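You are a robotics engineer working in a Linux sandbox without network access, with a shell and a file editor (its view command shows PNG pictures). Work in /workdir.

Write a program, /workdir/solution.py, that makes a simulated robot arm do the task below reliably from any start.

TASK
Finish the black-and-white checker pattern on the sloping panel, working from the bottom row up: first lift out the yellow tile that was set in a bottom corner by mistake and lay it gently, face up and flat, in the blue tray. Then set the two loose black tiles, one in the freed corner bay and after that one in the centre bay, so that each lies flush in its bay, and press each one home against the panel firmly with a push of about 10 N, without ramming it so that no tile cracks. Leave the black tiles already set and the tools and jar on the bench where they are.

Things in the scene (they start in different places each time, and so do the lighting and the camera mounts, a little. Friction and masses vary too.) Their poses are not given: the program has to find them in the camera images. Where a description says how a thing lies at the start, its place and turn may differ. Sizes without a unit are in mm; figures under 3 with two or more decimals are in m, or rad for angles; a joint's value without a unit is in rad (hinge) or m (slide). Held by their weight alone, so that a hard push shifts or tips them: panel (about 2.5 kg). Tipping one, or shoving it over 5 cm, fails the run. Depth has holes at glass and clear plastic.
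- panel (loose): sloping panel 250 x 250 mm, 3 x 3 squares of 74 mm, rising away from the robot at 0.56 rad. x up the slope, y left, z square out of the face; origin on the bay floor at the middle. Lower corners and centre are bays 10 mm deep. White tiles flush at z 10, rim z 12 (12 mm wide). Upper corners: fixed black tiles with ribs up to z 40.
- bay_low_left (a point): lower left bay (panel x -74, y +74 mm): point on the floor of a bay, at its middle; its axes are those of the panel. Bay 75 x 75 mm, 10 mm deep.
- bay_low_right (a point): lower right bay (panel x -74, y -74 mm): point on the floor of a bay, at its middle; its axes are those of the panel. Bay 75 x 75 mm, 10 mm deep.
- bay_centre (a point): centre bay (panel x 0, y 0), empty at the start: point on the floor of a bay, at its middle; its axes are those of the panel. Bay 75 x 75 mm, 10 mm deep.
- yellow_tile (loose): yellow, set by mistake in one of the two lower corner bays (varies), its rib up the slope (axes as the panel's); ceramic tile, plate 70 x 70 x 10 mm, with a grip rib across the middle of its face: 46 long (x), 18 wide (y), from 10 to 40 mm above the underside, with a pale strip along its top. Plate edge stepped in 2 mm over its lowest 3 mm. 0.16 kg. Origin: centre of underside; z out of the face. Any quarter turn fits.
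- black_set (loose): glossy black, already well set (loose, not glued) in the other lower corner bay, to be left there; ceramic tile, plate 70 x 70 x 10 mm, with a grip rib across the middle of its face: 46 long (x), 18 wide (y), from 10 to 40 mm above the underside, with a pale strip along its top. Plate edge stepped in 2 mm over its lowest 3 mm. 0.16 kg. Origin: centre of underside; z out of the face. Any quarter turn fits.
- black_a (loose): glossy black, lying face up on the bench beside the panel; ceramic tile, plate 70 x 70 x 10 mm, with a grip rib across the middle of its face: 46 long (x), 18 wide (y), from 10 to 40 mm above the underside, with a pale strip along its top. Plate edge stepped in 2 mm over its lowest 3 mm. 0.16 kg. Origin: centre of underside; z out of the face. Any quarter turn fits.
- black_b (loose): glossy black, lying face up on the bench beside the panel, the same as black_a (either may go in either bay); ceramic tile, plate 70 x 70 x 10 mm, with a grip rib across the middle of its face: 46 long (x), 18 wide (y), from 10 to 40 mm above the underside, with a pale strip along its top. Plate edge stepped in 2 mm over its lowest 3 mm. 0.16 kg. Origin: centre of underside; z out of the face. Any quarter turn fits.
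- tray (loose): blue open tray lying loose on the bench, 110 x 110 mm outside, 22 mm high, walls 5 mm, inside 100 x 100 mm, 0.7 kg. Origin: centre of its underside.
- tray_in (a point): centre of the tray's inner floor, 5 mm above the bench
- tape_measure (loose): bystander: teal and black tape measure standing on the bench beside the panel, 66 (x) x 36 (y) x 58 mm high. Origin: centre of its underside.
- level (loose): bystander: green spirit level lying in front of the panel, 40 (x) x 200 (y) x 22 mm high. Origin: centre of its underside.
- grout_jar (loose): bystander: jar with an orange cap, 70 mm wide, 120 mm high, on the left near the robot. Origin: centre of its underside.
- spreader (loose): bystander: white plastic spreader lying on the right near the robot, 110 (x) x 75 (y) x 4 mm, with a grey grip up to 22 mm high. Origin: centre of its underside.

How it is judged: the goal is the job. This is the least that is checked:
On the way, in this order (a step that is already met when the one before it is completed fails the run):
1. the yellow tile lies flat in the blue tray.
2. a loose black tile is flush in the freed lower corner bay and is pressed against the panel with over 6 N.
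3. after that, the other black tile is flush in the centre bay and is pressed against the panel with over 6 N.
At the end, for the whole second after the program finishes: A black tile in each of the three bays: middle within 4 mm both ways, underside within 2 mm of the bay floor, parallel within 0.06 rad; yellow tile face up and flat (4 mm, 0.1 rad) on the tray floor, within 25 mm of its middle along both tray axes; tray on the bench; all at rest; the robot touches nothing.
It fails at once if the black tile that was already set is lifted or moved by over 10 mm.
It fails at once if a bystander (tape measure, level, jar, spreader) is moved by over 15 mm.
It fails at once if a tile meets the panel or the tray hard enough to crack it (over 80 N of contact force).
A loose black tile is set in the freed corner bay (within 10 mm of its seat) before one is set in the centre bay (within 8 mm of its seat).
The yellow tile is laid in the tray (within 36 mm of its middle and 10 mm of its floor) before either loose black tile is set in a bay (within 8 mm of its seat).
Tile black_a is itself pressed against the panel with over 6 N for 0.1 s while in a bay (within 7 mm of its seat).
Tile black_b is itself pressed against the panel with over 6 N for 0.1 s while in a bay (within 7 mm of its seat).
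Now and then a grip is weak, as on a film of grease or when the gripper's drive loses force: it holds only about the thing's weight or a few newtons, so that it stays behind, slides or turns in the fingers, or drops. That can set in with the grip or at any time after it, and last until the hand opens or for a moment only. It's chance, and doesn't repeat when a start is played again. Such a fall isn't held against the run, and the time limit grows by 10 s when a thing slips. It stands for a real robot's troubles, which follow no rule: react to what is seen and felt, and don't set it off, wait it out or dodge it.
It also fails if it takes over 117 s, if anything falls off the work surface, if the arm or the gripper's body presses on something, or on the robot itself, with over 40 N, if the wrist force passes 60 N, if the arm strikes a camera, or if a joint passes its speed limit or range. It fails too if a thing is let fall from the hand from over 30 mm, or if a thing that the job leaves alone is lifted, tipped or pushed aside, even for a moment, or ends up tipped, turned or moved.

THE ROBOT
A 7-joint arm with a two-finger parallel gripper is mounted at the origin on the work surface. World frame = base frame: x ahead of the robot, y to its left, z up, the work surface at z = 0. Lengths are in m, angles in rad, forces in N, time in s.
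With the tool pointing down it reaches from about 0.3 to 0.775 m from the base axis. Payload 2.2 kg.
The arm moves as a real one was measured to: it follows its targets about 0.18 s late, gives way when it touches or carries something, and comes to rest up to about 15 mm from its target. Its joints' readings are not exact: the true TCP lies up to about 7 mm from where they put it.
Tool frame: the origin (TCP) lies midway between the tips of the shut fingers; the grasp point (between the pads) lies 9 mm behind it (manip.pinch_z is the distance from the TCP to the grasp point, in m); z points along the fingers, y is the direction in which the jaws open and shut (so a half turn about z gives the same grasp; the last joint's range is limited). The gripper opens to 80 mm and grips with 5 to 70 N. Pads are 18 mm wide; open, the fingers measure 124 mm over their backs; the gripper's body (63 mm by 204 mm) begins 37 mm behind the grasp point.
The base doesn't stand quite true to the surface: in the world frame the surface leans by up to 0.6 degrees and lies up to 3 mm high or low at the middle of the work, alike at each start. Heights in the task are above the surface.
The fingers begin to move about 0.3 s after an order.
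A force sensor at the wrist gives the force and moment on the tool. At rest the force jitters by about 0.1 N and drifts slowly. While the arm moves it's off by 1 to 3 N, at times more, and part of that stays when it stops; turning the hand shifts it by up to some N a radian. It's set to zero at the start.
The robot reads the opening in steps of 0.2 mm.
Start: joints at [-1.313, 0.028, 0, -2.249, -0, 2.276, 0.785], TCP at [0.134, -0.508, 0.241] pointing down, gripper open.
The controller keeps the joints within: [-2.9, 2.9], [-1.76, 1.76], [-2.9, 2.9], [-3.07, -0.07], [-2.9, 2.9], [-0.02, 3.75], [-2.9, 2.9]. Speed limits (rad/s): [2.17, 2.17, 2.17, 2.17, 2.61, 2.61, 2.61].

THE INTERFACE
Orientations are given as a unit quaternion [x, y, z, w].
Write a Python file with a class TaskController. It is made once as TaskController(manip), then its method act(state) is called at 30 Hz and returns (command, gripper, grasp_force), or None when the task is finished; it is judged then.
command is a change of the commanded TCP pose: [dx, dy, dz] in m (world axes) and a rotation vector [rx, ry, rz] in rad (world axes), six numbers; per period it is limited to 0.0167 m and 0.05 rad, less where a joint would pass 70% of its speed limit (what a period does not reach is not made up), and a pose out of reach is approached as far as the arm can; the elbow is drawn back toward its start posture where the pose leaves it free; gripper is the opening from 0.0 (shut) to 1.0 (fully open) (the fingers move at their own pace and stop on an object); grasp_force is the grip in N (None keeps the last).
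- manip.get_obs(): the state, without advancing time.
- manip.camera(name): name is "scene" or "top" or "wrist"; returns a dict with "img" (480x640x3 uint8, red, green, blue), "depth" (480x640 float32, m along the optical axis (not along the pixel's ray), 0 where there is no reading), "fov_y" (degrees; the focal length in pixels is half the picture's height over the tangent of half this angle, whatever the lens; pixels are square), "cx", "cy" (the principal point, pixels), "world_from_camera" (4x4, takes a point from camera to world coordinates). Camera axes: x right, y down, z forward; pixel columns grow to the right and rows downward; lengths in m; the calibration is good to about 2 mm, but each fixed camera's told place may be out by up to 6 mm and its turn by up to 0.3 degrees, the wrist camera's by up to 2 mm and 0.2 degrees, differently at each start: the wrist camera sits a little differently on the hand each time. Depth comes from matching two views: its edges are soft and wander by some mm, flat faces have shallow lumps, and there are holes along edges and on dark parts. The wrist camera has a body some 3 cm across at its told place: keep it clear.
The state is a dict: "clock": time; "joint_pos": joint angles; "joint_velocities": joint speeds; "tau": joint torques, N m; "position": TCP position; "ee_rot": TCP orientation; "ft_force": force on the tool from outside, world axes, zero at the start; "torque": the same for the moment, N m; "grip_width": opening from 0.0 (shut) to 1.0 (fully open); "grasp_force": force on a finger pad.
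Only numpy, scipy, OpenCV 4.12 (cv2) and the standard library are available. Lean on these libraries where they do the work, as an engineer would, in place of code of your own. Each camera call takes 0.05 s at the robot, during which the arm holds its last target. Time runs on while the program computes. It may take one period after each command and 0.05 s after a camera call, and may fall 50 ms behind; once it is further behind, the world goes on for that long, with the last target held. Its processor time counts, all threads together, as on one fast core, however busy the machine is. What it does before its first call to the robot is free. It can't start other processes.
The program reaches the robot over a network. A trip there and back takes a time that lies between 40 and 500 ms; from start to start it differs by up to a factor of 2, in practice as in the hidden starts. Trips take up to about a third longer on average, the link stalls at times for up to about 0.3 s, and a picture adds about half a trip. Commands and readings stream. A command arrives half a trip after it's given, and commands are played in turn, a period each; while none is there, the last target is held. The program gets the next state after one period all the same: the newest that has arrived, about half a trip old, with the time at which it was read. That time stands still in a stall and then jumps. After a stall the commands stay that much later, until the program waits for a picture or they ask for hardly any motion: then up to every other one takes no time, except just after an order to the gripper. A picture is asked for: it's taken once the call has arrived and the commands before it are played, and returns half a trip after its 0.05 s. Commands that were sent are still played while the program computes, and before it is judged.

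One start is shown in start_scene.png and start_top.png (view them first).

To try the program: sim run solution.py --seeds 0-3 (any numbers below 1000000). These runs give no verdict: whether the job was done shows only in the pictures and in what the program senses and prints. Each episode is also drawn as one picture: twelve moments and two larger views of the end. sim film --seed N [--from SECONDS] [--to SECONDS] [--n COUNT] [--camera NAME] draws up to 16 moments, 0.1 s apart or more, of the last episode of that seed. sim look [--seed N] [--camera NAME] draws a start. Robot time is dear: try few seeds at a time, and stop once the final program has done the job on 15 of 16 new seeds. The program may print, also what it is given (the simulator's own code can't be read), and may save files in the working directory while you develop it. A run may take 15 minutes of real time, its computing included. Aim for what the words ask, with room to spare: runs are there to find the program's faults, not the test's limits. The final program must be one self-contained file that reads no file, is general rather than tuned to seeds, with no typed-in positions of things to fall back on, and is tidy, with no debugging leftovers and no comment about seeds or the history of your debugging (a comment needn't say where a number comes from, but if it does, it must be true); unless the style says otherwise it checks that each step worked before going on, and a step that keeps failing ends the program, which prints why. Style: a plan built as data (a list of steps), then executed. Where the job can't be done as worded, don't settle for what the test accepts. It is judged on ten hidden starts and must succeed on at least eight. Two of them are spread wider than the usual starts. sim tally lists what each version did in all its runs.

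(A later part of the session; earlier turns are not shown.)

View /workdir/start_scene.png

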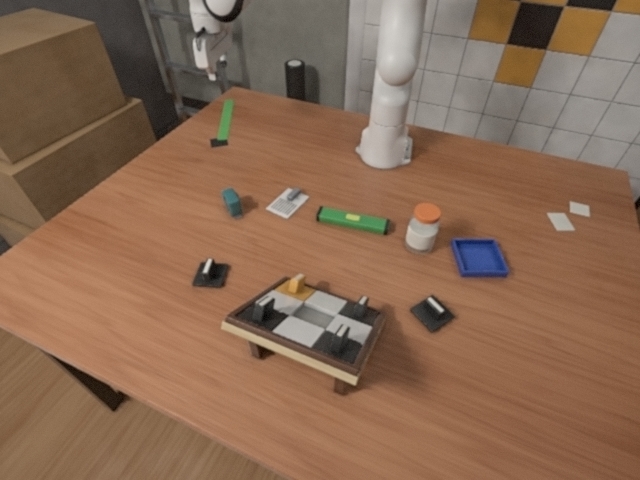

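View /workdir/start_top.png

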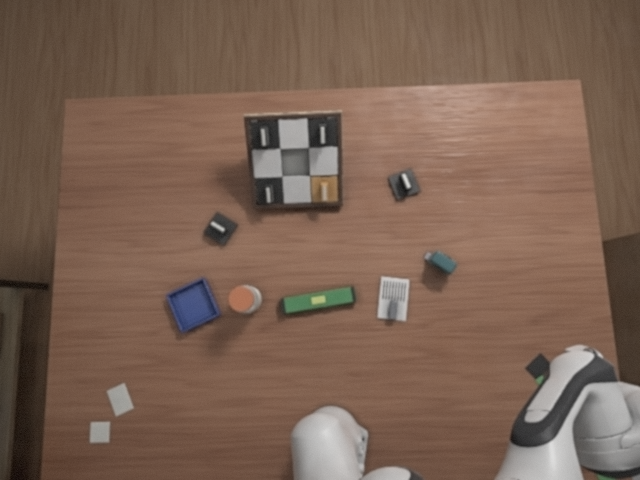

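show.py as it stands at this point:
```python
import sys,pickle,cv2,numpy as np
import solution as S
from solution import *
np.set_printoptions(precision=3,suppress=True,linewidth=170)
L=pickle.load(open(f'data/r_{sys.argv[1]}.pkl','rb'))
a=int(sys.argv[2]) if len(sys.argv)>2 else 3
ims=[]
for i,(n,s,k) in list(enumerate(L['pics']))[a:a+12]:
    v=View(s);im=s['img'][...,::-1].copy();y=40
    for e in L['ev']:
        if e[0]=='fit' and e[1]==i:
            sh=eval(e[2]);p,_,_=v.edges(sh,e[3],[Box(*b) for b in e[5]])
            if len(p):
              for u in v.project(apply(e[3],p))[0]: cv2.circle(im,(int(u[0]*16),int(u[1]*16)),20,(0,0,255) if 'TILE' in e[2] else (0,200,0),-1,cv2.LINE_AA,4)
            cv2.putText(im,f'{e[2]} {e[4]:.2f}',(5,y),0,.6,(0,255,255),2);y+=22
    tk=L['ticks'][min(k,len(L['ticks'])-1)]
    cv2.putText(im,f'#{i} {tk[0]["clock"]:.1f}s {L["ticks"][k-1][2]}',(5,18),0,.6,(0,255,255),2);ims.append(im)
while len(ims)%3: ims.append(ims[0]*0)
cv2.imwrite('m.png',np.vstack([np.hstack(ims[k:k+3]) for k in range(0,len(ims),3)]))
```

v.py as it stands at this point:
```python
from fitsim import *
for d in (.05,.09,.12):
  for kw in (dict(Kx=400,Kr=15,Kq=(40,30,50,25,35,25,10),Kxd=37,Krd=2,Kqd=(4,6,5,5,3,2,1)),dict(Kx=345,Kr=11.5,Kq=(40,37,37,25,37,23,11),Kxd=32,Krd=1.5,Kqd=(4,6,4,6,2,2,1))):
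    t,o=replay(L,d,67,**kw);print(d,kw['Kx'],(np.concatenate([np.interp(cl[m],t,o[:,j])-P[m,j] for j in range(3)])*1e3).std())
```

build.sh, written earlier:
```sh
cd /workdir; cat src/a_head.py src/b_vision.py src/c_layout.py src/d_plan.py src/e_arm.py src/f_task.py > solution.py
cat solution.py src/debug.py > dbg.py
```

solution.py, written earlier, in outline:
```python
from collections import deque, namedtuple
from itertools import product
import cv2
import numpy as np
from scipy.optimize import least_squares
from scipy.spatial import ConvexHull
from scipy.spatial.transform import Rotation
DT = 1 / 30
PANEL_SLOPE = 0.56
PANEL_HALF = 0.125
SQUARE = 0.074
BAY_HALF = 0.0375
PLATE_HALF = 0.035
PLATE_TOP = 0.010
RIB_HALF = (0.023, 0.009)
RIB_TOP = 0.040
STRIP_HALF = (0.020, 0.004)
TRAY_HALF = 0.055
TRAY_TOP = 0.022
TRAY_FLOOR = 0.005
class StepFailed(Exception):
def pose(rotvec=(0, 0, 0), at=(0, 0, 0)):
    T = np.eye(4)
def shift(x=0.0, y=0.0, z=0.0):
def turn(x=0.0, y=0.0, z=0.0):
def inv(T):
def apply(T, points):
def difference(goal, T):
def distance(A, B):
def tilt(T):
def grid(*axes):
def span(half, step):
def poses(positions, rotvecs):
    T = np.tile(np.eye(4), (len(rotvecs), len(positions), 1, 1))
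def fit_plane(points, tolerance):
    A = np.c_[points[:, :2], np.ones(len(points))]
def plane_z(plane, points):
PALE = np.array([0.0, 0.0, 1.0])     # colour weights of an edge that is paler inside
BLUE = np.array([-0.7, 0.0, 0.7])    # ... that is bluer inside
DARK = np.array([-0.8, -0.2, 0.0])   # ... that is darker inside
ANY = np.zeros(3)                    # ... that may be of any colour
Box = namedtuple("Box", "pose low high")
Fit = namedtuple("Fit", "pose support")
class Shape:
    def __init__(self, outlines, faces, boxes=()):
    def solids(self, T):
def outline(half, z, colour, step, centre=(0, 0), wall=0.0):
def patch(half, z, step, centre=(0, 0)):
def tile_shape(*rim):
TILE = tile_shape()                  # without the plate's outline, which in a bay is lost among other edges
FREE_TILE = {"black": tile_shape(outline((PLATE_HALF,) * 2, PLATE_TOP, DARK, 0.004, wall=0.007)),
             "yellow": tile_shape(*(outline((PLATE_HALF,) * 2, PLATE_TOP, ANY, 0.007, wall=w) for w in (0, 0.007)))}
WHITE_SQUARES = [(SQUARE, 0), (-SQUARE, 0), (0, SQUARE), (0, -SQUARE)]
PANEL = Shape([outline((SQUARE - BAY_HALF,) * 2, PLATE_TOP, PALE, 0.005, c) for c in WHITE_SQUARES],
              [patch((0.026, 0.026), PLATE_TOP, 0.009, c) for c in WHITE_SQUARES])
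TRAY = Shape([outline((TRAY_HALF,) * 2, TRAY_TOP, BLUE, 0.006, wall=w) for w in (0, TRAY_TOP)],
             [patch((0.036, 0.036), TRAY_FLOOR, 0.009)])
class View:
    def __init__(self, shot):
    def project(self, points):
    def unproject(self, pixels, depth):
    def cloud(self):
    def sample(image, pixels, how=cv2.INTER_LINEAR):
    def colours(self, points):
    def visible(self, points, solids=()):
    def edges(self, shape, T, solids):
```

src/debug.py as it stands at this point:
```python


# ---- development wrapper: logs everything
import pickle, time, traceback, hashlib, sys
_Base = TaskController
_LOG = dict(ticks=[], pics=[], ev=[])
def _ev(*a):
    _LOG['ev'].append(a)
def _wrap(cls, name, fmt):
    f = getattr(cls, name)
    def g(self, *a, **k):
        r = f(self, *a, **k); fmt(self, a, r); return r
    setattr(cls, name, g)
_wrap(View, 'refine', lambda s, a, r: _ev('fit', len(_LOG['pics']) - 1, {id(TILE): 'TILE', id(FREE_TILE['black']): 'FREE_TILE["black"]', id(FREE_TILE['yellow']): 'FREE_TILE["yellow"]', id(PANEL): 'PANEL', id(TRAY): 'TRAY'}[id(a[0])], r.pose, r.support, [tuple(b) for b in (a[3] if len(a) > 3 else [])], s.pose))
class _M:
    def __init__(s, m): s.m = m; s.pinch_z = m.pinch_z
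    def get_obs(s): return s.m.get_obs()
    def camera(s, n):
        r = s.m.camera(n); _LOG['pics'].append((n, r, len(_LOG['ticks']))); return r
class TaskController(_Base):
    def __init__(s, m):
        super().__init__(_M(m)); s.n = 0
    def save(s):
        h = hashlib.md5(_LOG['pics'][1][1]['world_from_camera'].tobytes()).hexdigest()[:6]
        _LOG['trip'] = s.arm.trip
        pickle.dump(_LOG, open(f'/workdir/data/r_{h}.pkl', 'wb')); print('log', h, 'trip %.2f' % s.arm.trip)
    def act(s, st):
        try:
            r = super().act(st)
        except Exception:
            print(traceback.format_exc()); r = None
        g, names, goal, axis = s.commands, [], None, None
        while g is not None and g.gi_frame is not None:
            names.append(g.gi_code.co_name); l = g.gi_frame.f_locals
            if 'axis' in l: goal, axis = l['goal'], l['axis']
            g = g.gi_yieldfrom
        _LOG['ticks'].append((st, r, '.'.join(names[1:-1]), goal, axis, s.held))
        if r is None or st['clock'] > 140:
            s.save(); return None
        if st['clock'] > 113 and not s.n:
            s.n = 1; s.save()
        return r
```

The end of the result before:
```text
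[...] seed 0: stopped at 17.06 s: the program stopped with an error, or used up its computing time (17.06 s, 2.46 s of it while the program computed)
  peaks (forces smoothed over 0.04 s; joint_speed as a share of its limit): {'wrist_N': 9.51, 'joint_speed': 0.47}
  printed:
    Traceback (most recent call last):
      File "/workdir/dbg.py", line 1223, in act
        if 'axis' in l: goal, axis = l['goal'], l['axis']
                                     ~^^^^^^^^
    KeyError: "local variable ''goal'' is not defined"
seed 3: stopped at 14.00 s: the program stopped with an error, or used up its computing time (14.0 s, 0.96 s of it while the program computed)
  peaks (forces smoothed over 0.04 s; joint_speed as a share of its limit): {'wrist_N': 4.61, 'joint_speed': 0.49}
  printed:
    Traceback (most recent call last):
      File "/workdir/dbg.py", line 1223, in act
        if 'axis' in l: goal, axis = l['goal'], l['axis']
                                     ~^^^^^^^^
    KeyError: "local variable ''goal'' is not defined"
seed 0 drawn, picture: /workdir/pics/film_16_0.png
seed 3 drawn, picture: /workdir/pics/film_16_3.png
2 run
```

```bash
cd /workdir; sed -i "s/if 'axis' in l: goal/if 'axis' in l and 'goal' in l: goal/" src/debug.py; sh build.sh; wc -l solution.py; sim run dbg.py --seeds 0,3
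```

```text
1188 solution.py
seed 0: ran (74.33 s, 2.42 s of it while the program computed)
  peaks (forces smoothed over 0.04 s; joint_speed as a share of its limit): {'wrist_N': 11.76, 'joint_speed': 0.56}
  printed:
    17.4 s: yellow tile in the tray: 7.5 mm off the middle, 0.9 mm high, tilted 0.010 rad
    28.8 s: press_home (black tile to corner bay) failed: the tile has slid or turned in the fingers
    DBG second look [  0.2   0.1  -0.1 -19.3 -18.6 -14. ]
    53.3 s: pressed with 9.8 N
    55.8 s: black tile in the corner bay: 3.5 mm off the middle, -0.2 mm high, tilted 0.012 rad
    DBG second look [ -1.   -0.7  -1.4  -0.  -22.    3.3]
    70.2 s: pressed with 11.2 N
    72.5 s: black tile in the centre bay: 3.0 mm off the middle, 0.2 mm high, tilted 0.008 rad
    Finished after 72.5 s
    log 26430c trip 0.17
seed 3: ran (68.78 s, 2.24 s of it while the program computed)
  peaks (forces smoothed over 0.04 s; joint_speed as a share of its limit): {'wrist_N': 14.89, 'joint_speed': 0.55}
  printed:
    19.9 s: check (yellow tile to tray) failed: the tile lies 11.5 mm off the middle, 9.3 mm high, tilted 0.268 rad
    34.0 s: yellow tile in the tray: 1.6 mm off the middle, 0.9 mm high, tilted 0.006 rad
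    DBG second look [-0.1  0.3 -0.  10.1  1.1 -4.3]
    48.8 s: pressed with 12.8 N
    51.1 s: black tile in the corner bay: 3.3 mm off the middle, 0.1 mm high, tilted 0.009 rad
    DBG second look [  0.   -0.4   0.4 -21.2  -5.3  18.6]
    64.9 s: pressed with 9.8 N
    67.2 s: black tile in the centre bay: 3.5 mm off the middle, 0.2 mm high, tilted 0.015 rad
    Finished after 67.2 s
    log 075902 trip 0.16
seed 0 drawn, picture: /workdir/pics/film_18_0.png
seed 3 drawn, picture: /workdir/pics/film_18_3.png
2 run
```

```bash
cd /workdir; python show.py 075902; cp m.png m2.png; python show.py 26430c
```

View /workdir/m.png

View /workdir/m2.png

View /workdir/pics/film_18_0.png

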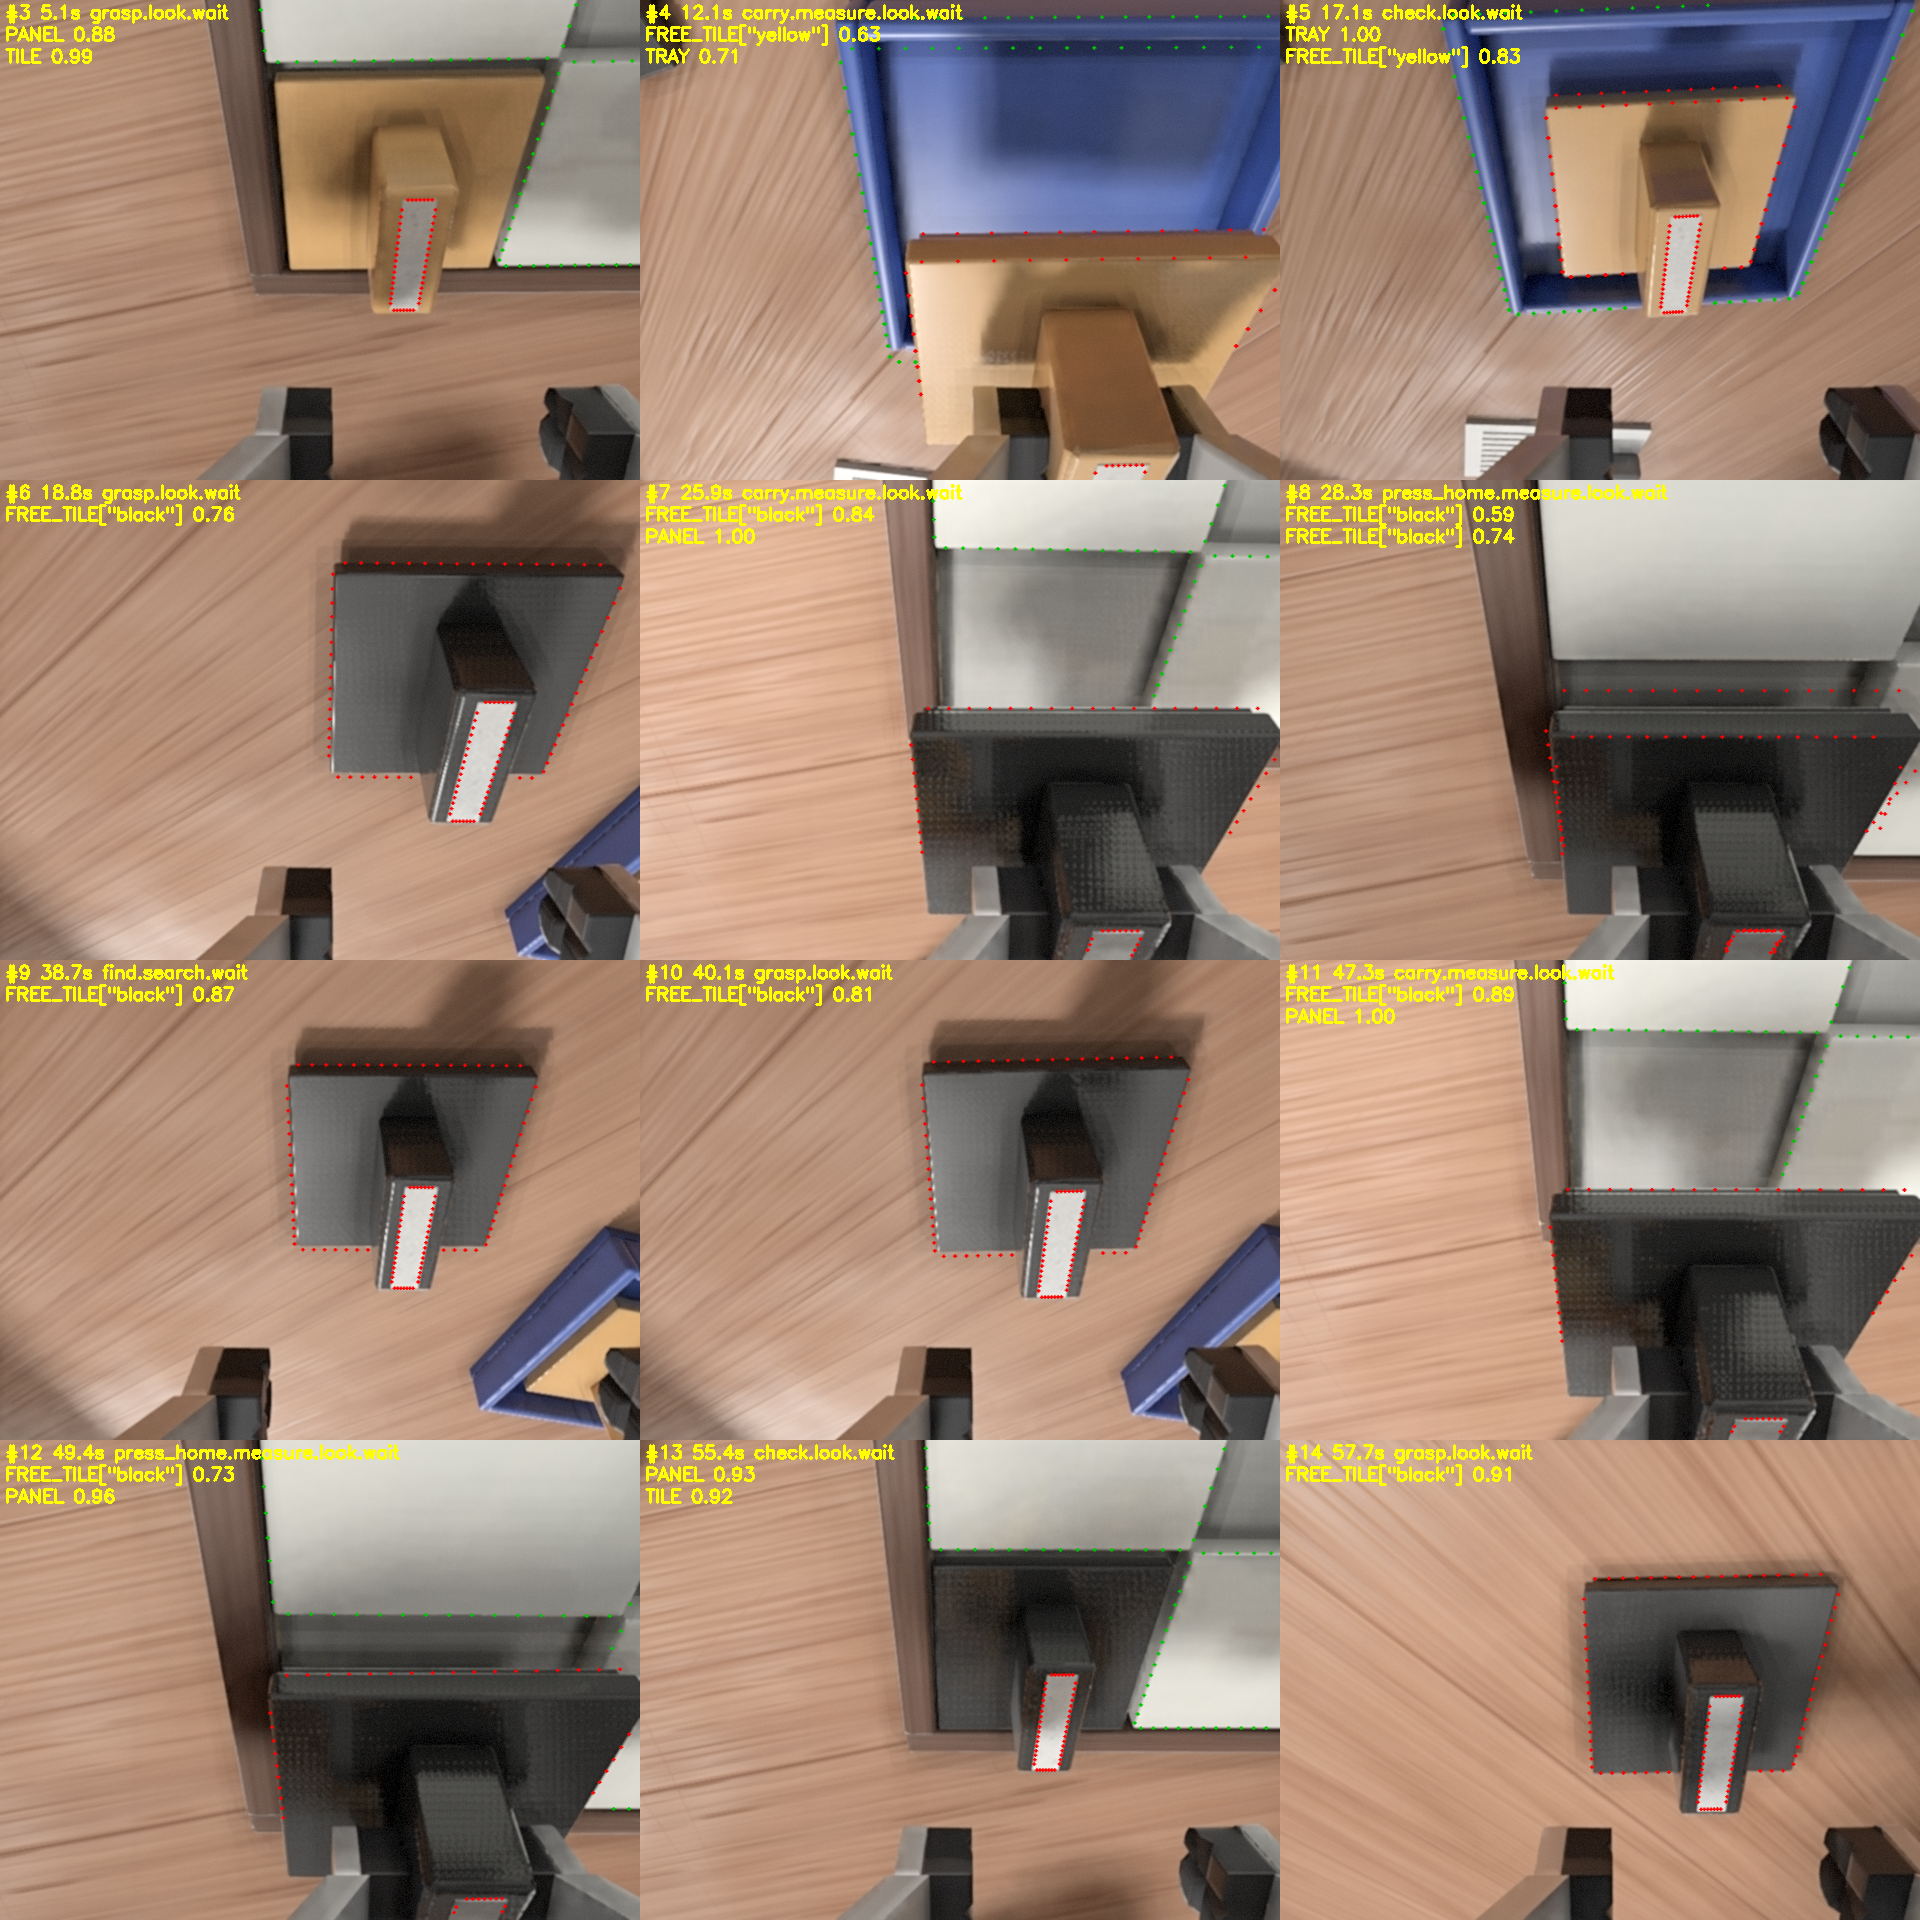

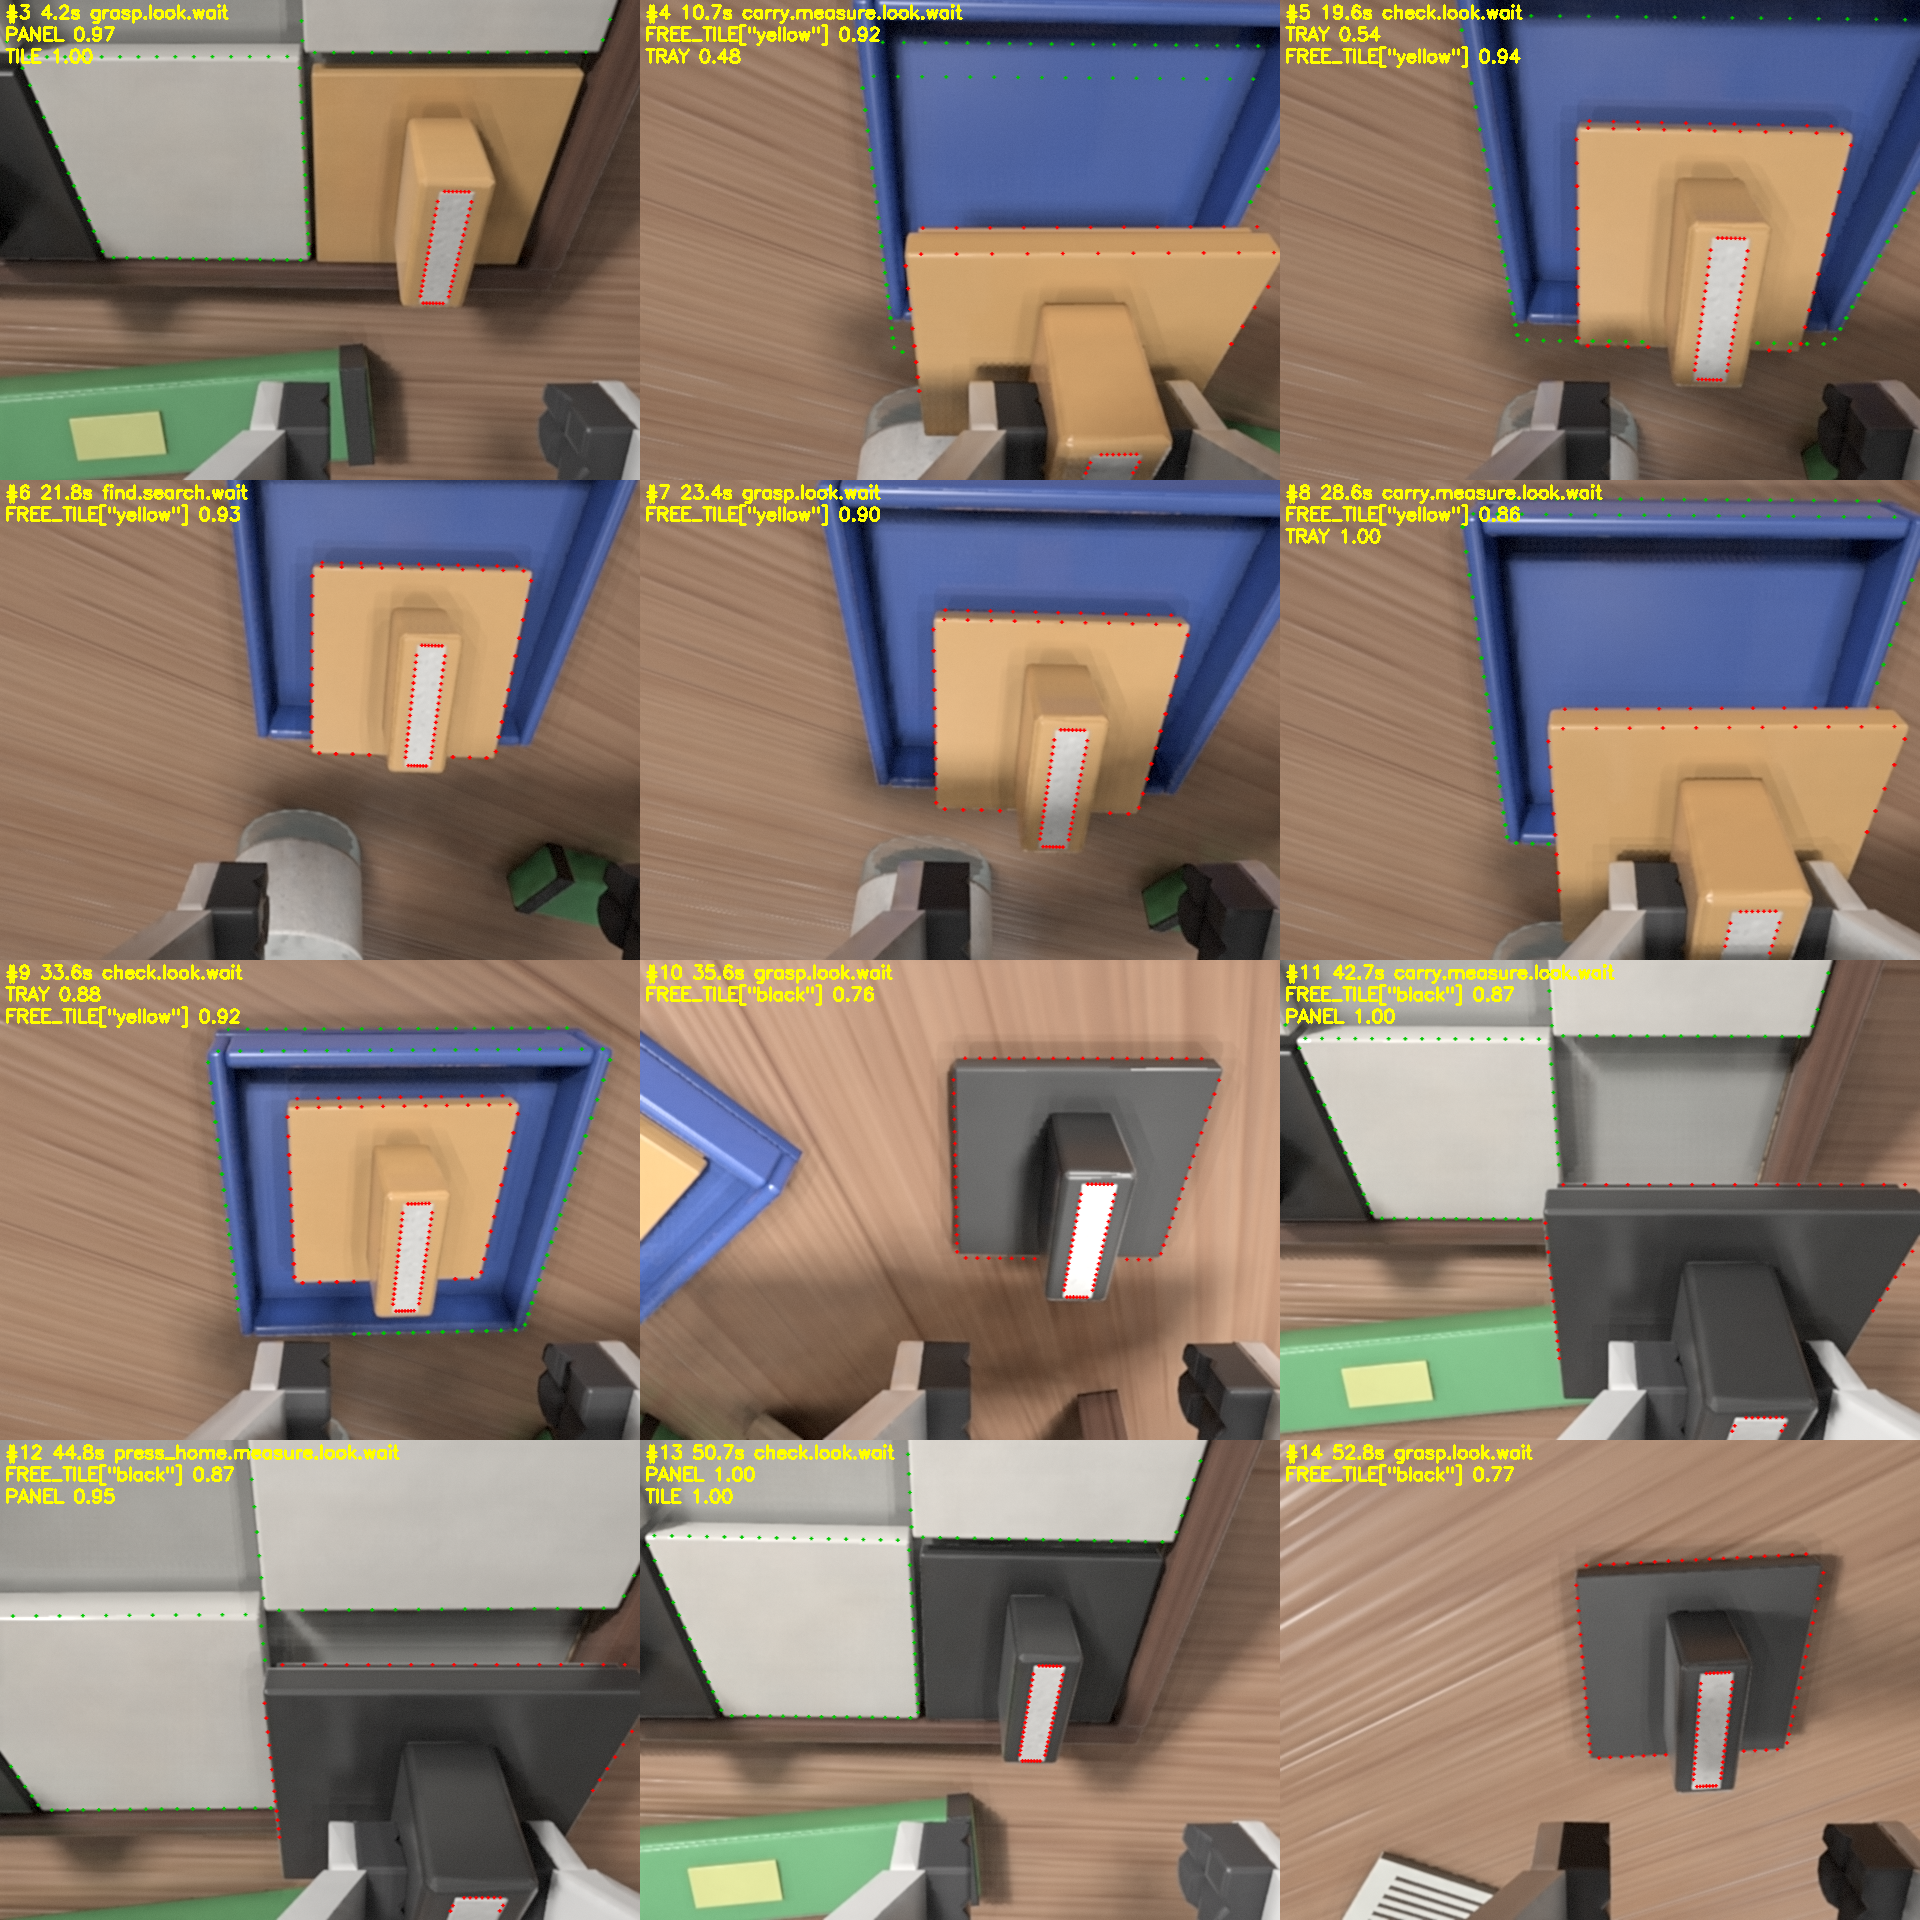

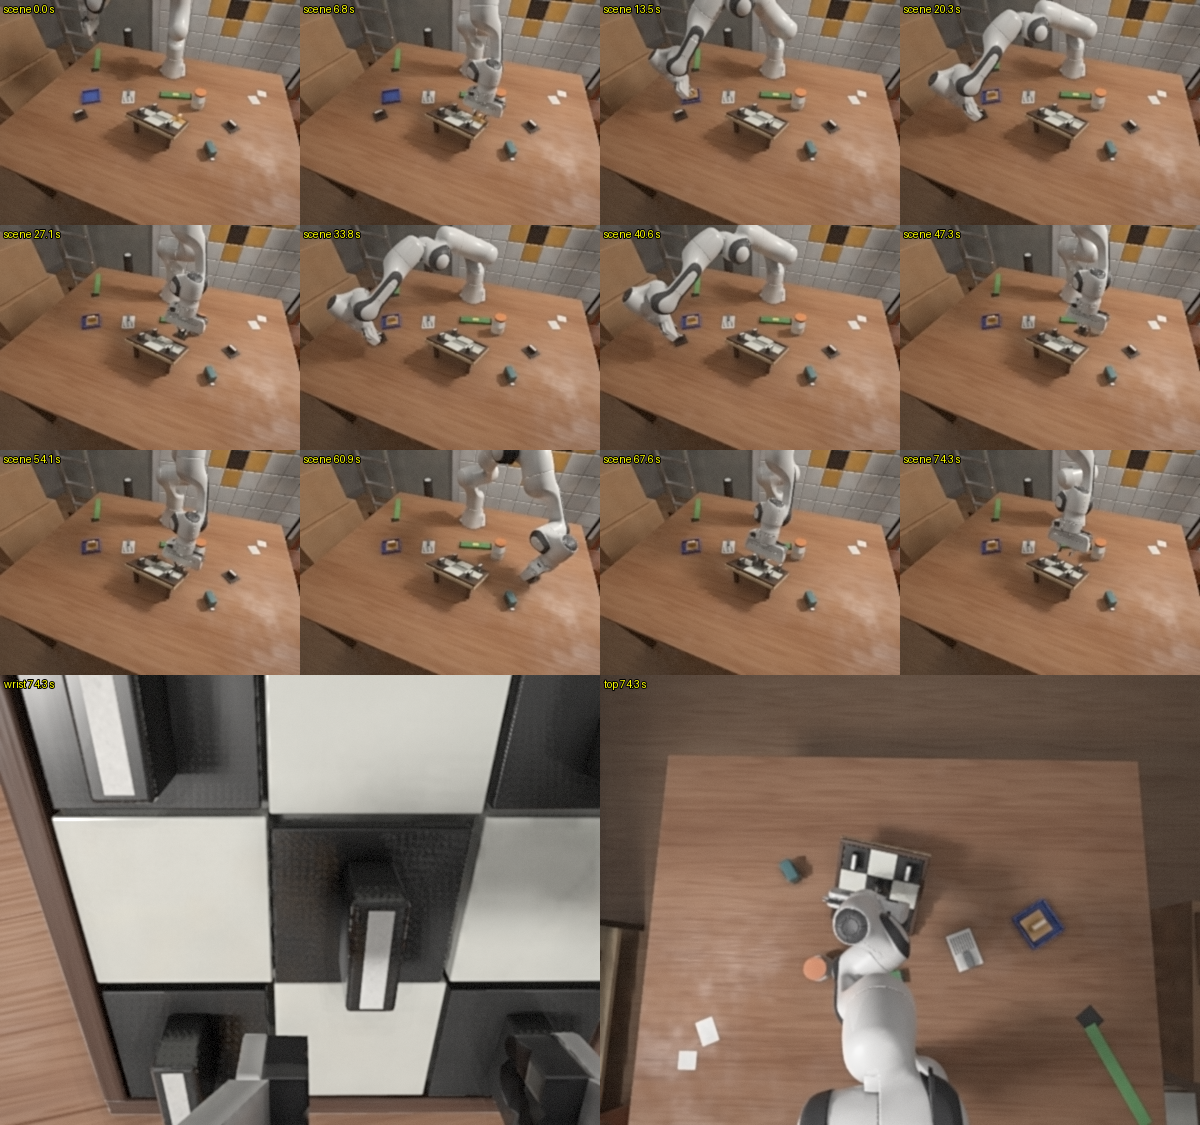

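```bash
cd /workdir; cat > v.py <<'E'
import pickle
from solution import *
np.set_printoptions(precision=2,suppress=True,linewidth=170)
ims=[]
for h,idx in (('26430c',(4,7,8,12)),('075902',(11,12,15,16))):
    L=pickle.load(open(f'data/r_{h}.pkl','rb'))
    for i in idx:
        s=L['pics'][i][1];v=View(s);T=[e for e in L['ev'] if e[1]==i and 'TILE' in e[2]][0][3]
        v.depth=s['depth'];P=apply(inv(T),v.cloud()[0].reshape(-1,3)).reshape(480,640,3)[180:,240:]
        row=[s['img'][180:,240:,::-1]]
        for val in (P[...,2]-.01,np.abs(P[...,0])-.023):
            z=cv2.applyColorMap(np.clip(val/.008*255+128,0,255).astype(np.uint8),cv2.COLORMAP_TURBO);z[s['depth'][180:,240:]==0]=0;row.append(z)
        ims.append(np.vstack(row))
cv2.imwrite('m.png',np.vstack([np.hstack(ims[:4]),np.hstack(ims[4:])]))
for h in '26430c','075902','49a79d':
    L=pickle.load(open(f'data/r_{h}.pkl','rb'));P=None
    for e in L['ev']:
        if e[2]=='PANEL':P=e
        if e[2] in('TILE','SUNK_TILE') and P[1]==e[1] and e[1]>2:
            o=inv(P[3])@e[3];v=View(L['pics'][e[1]][1]);me,hh=v.surface(TILE,e[3],[]);z=apply(inv(P[3]),me)[:,2]*1e3
            print(h,e[1],(o[:3,3]-np.round(o[:3,3]/.074)*.074)*1e3,o[2,:2]*1e3,np.median(z[hh==.01]).round(2),np.median(z[hh==.04]).round(2),apply(inv(e[3]),v.eye[None])[0]*1e3)
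E
python v.py
```

View /workdir/m.png

```text
26430c 3 [-3.27 -0.27  0.08] [-7.02 -5.29] 9.82 40.24 [ 92.34  21.36 132.89]
26430c 13 [-3.49  0.86 -0.22] [-10.65  -4.99] 9.55 39.83 [107.03  26.12 140.11]
26430c 17 [-3.02  0.86  0.2 ] [-7.27 -3.56] 10.14 40.18 [ 95.32  26.42 162.05]
075902 3 [-3.5  -0.32 -0.09] [-7.09  3.21] 9.63 40.2 [ 91.22  27.53 135.32]
075902 13 [-3.35 -0.75  0.09] [-8.83 -1.51] 9.81 40.33 [106.23  25.82 139.74]
075902 17 [-3.51 -1.61  0.24] [-12.92  -8.07] 9.98 40.36 [ 95.47  28.04 154.74]
49a79d 3 [-3.11 -0.11 -0.05] [0.18 2.49] 9.81 40.1 [ 90.93  25.58 150.17]
```

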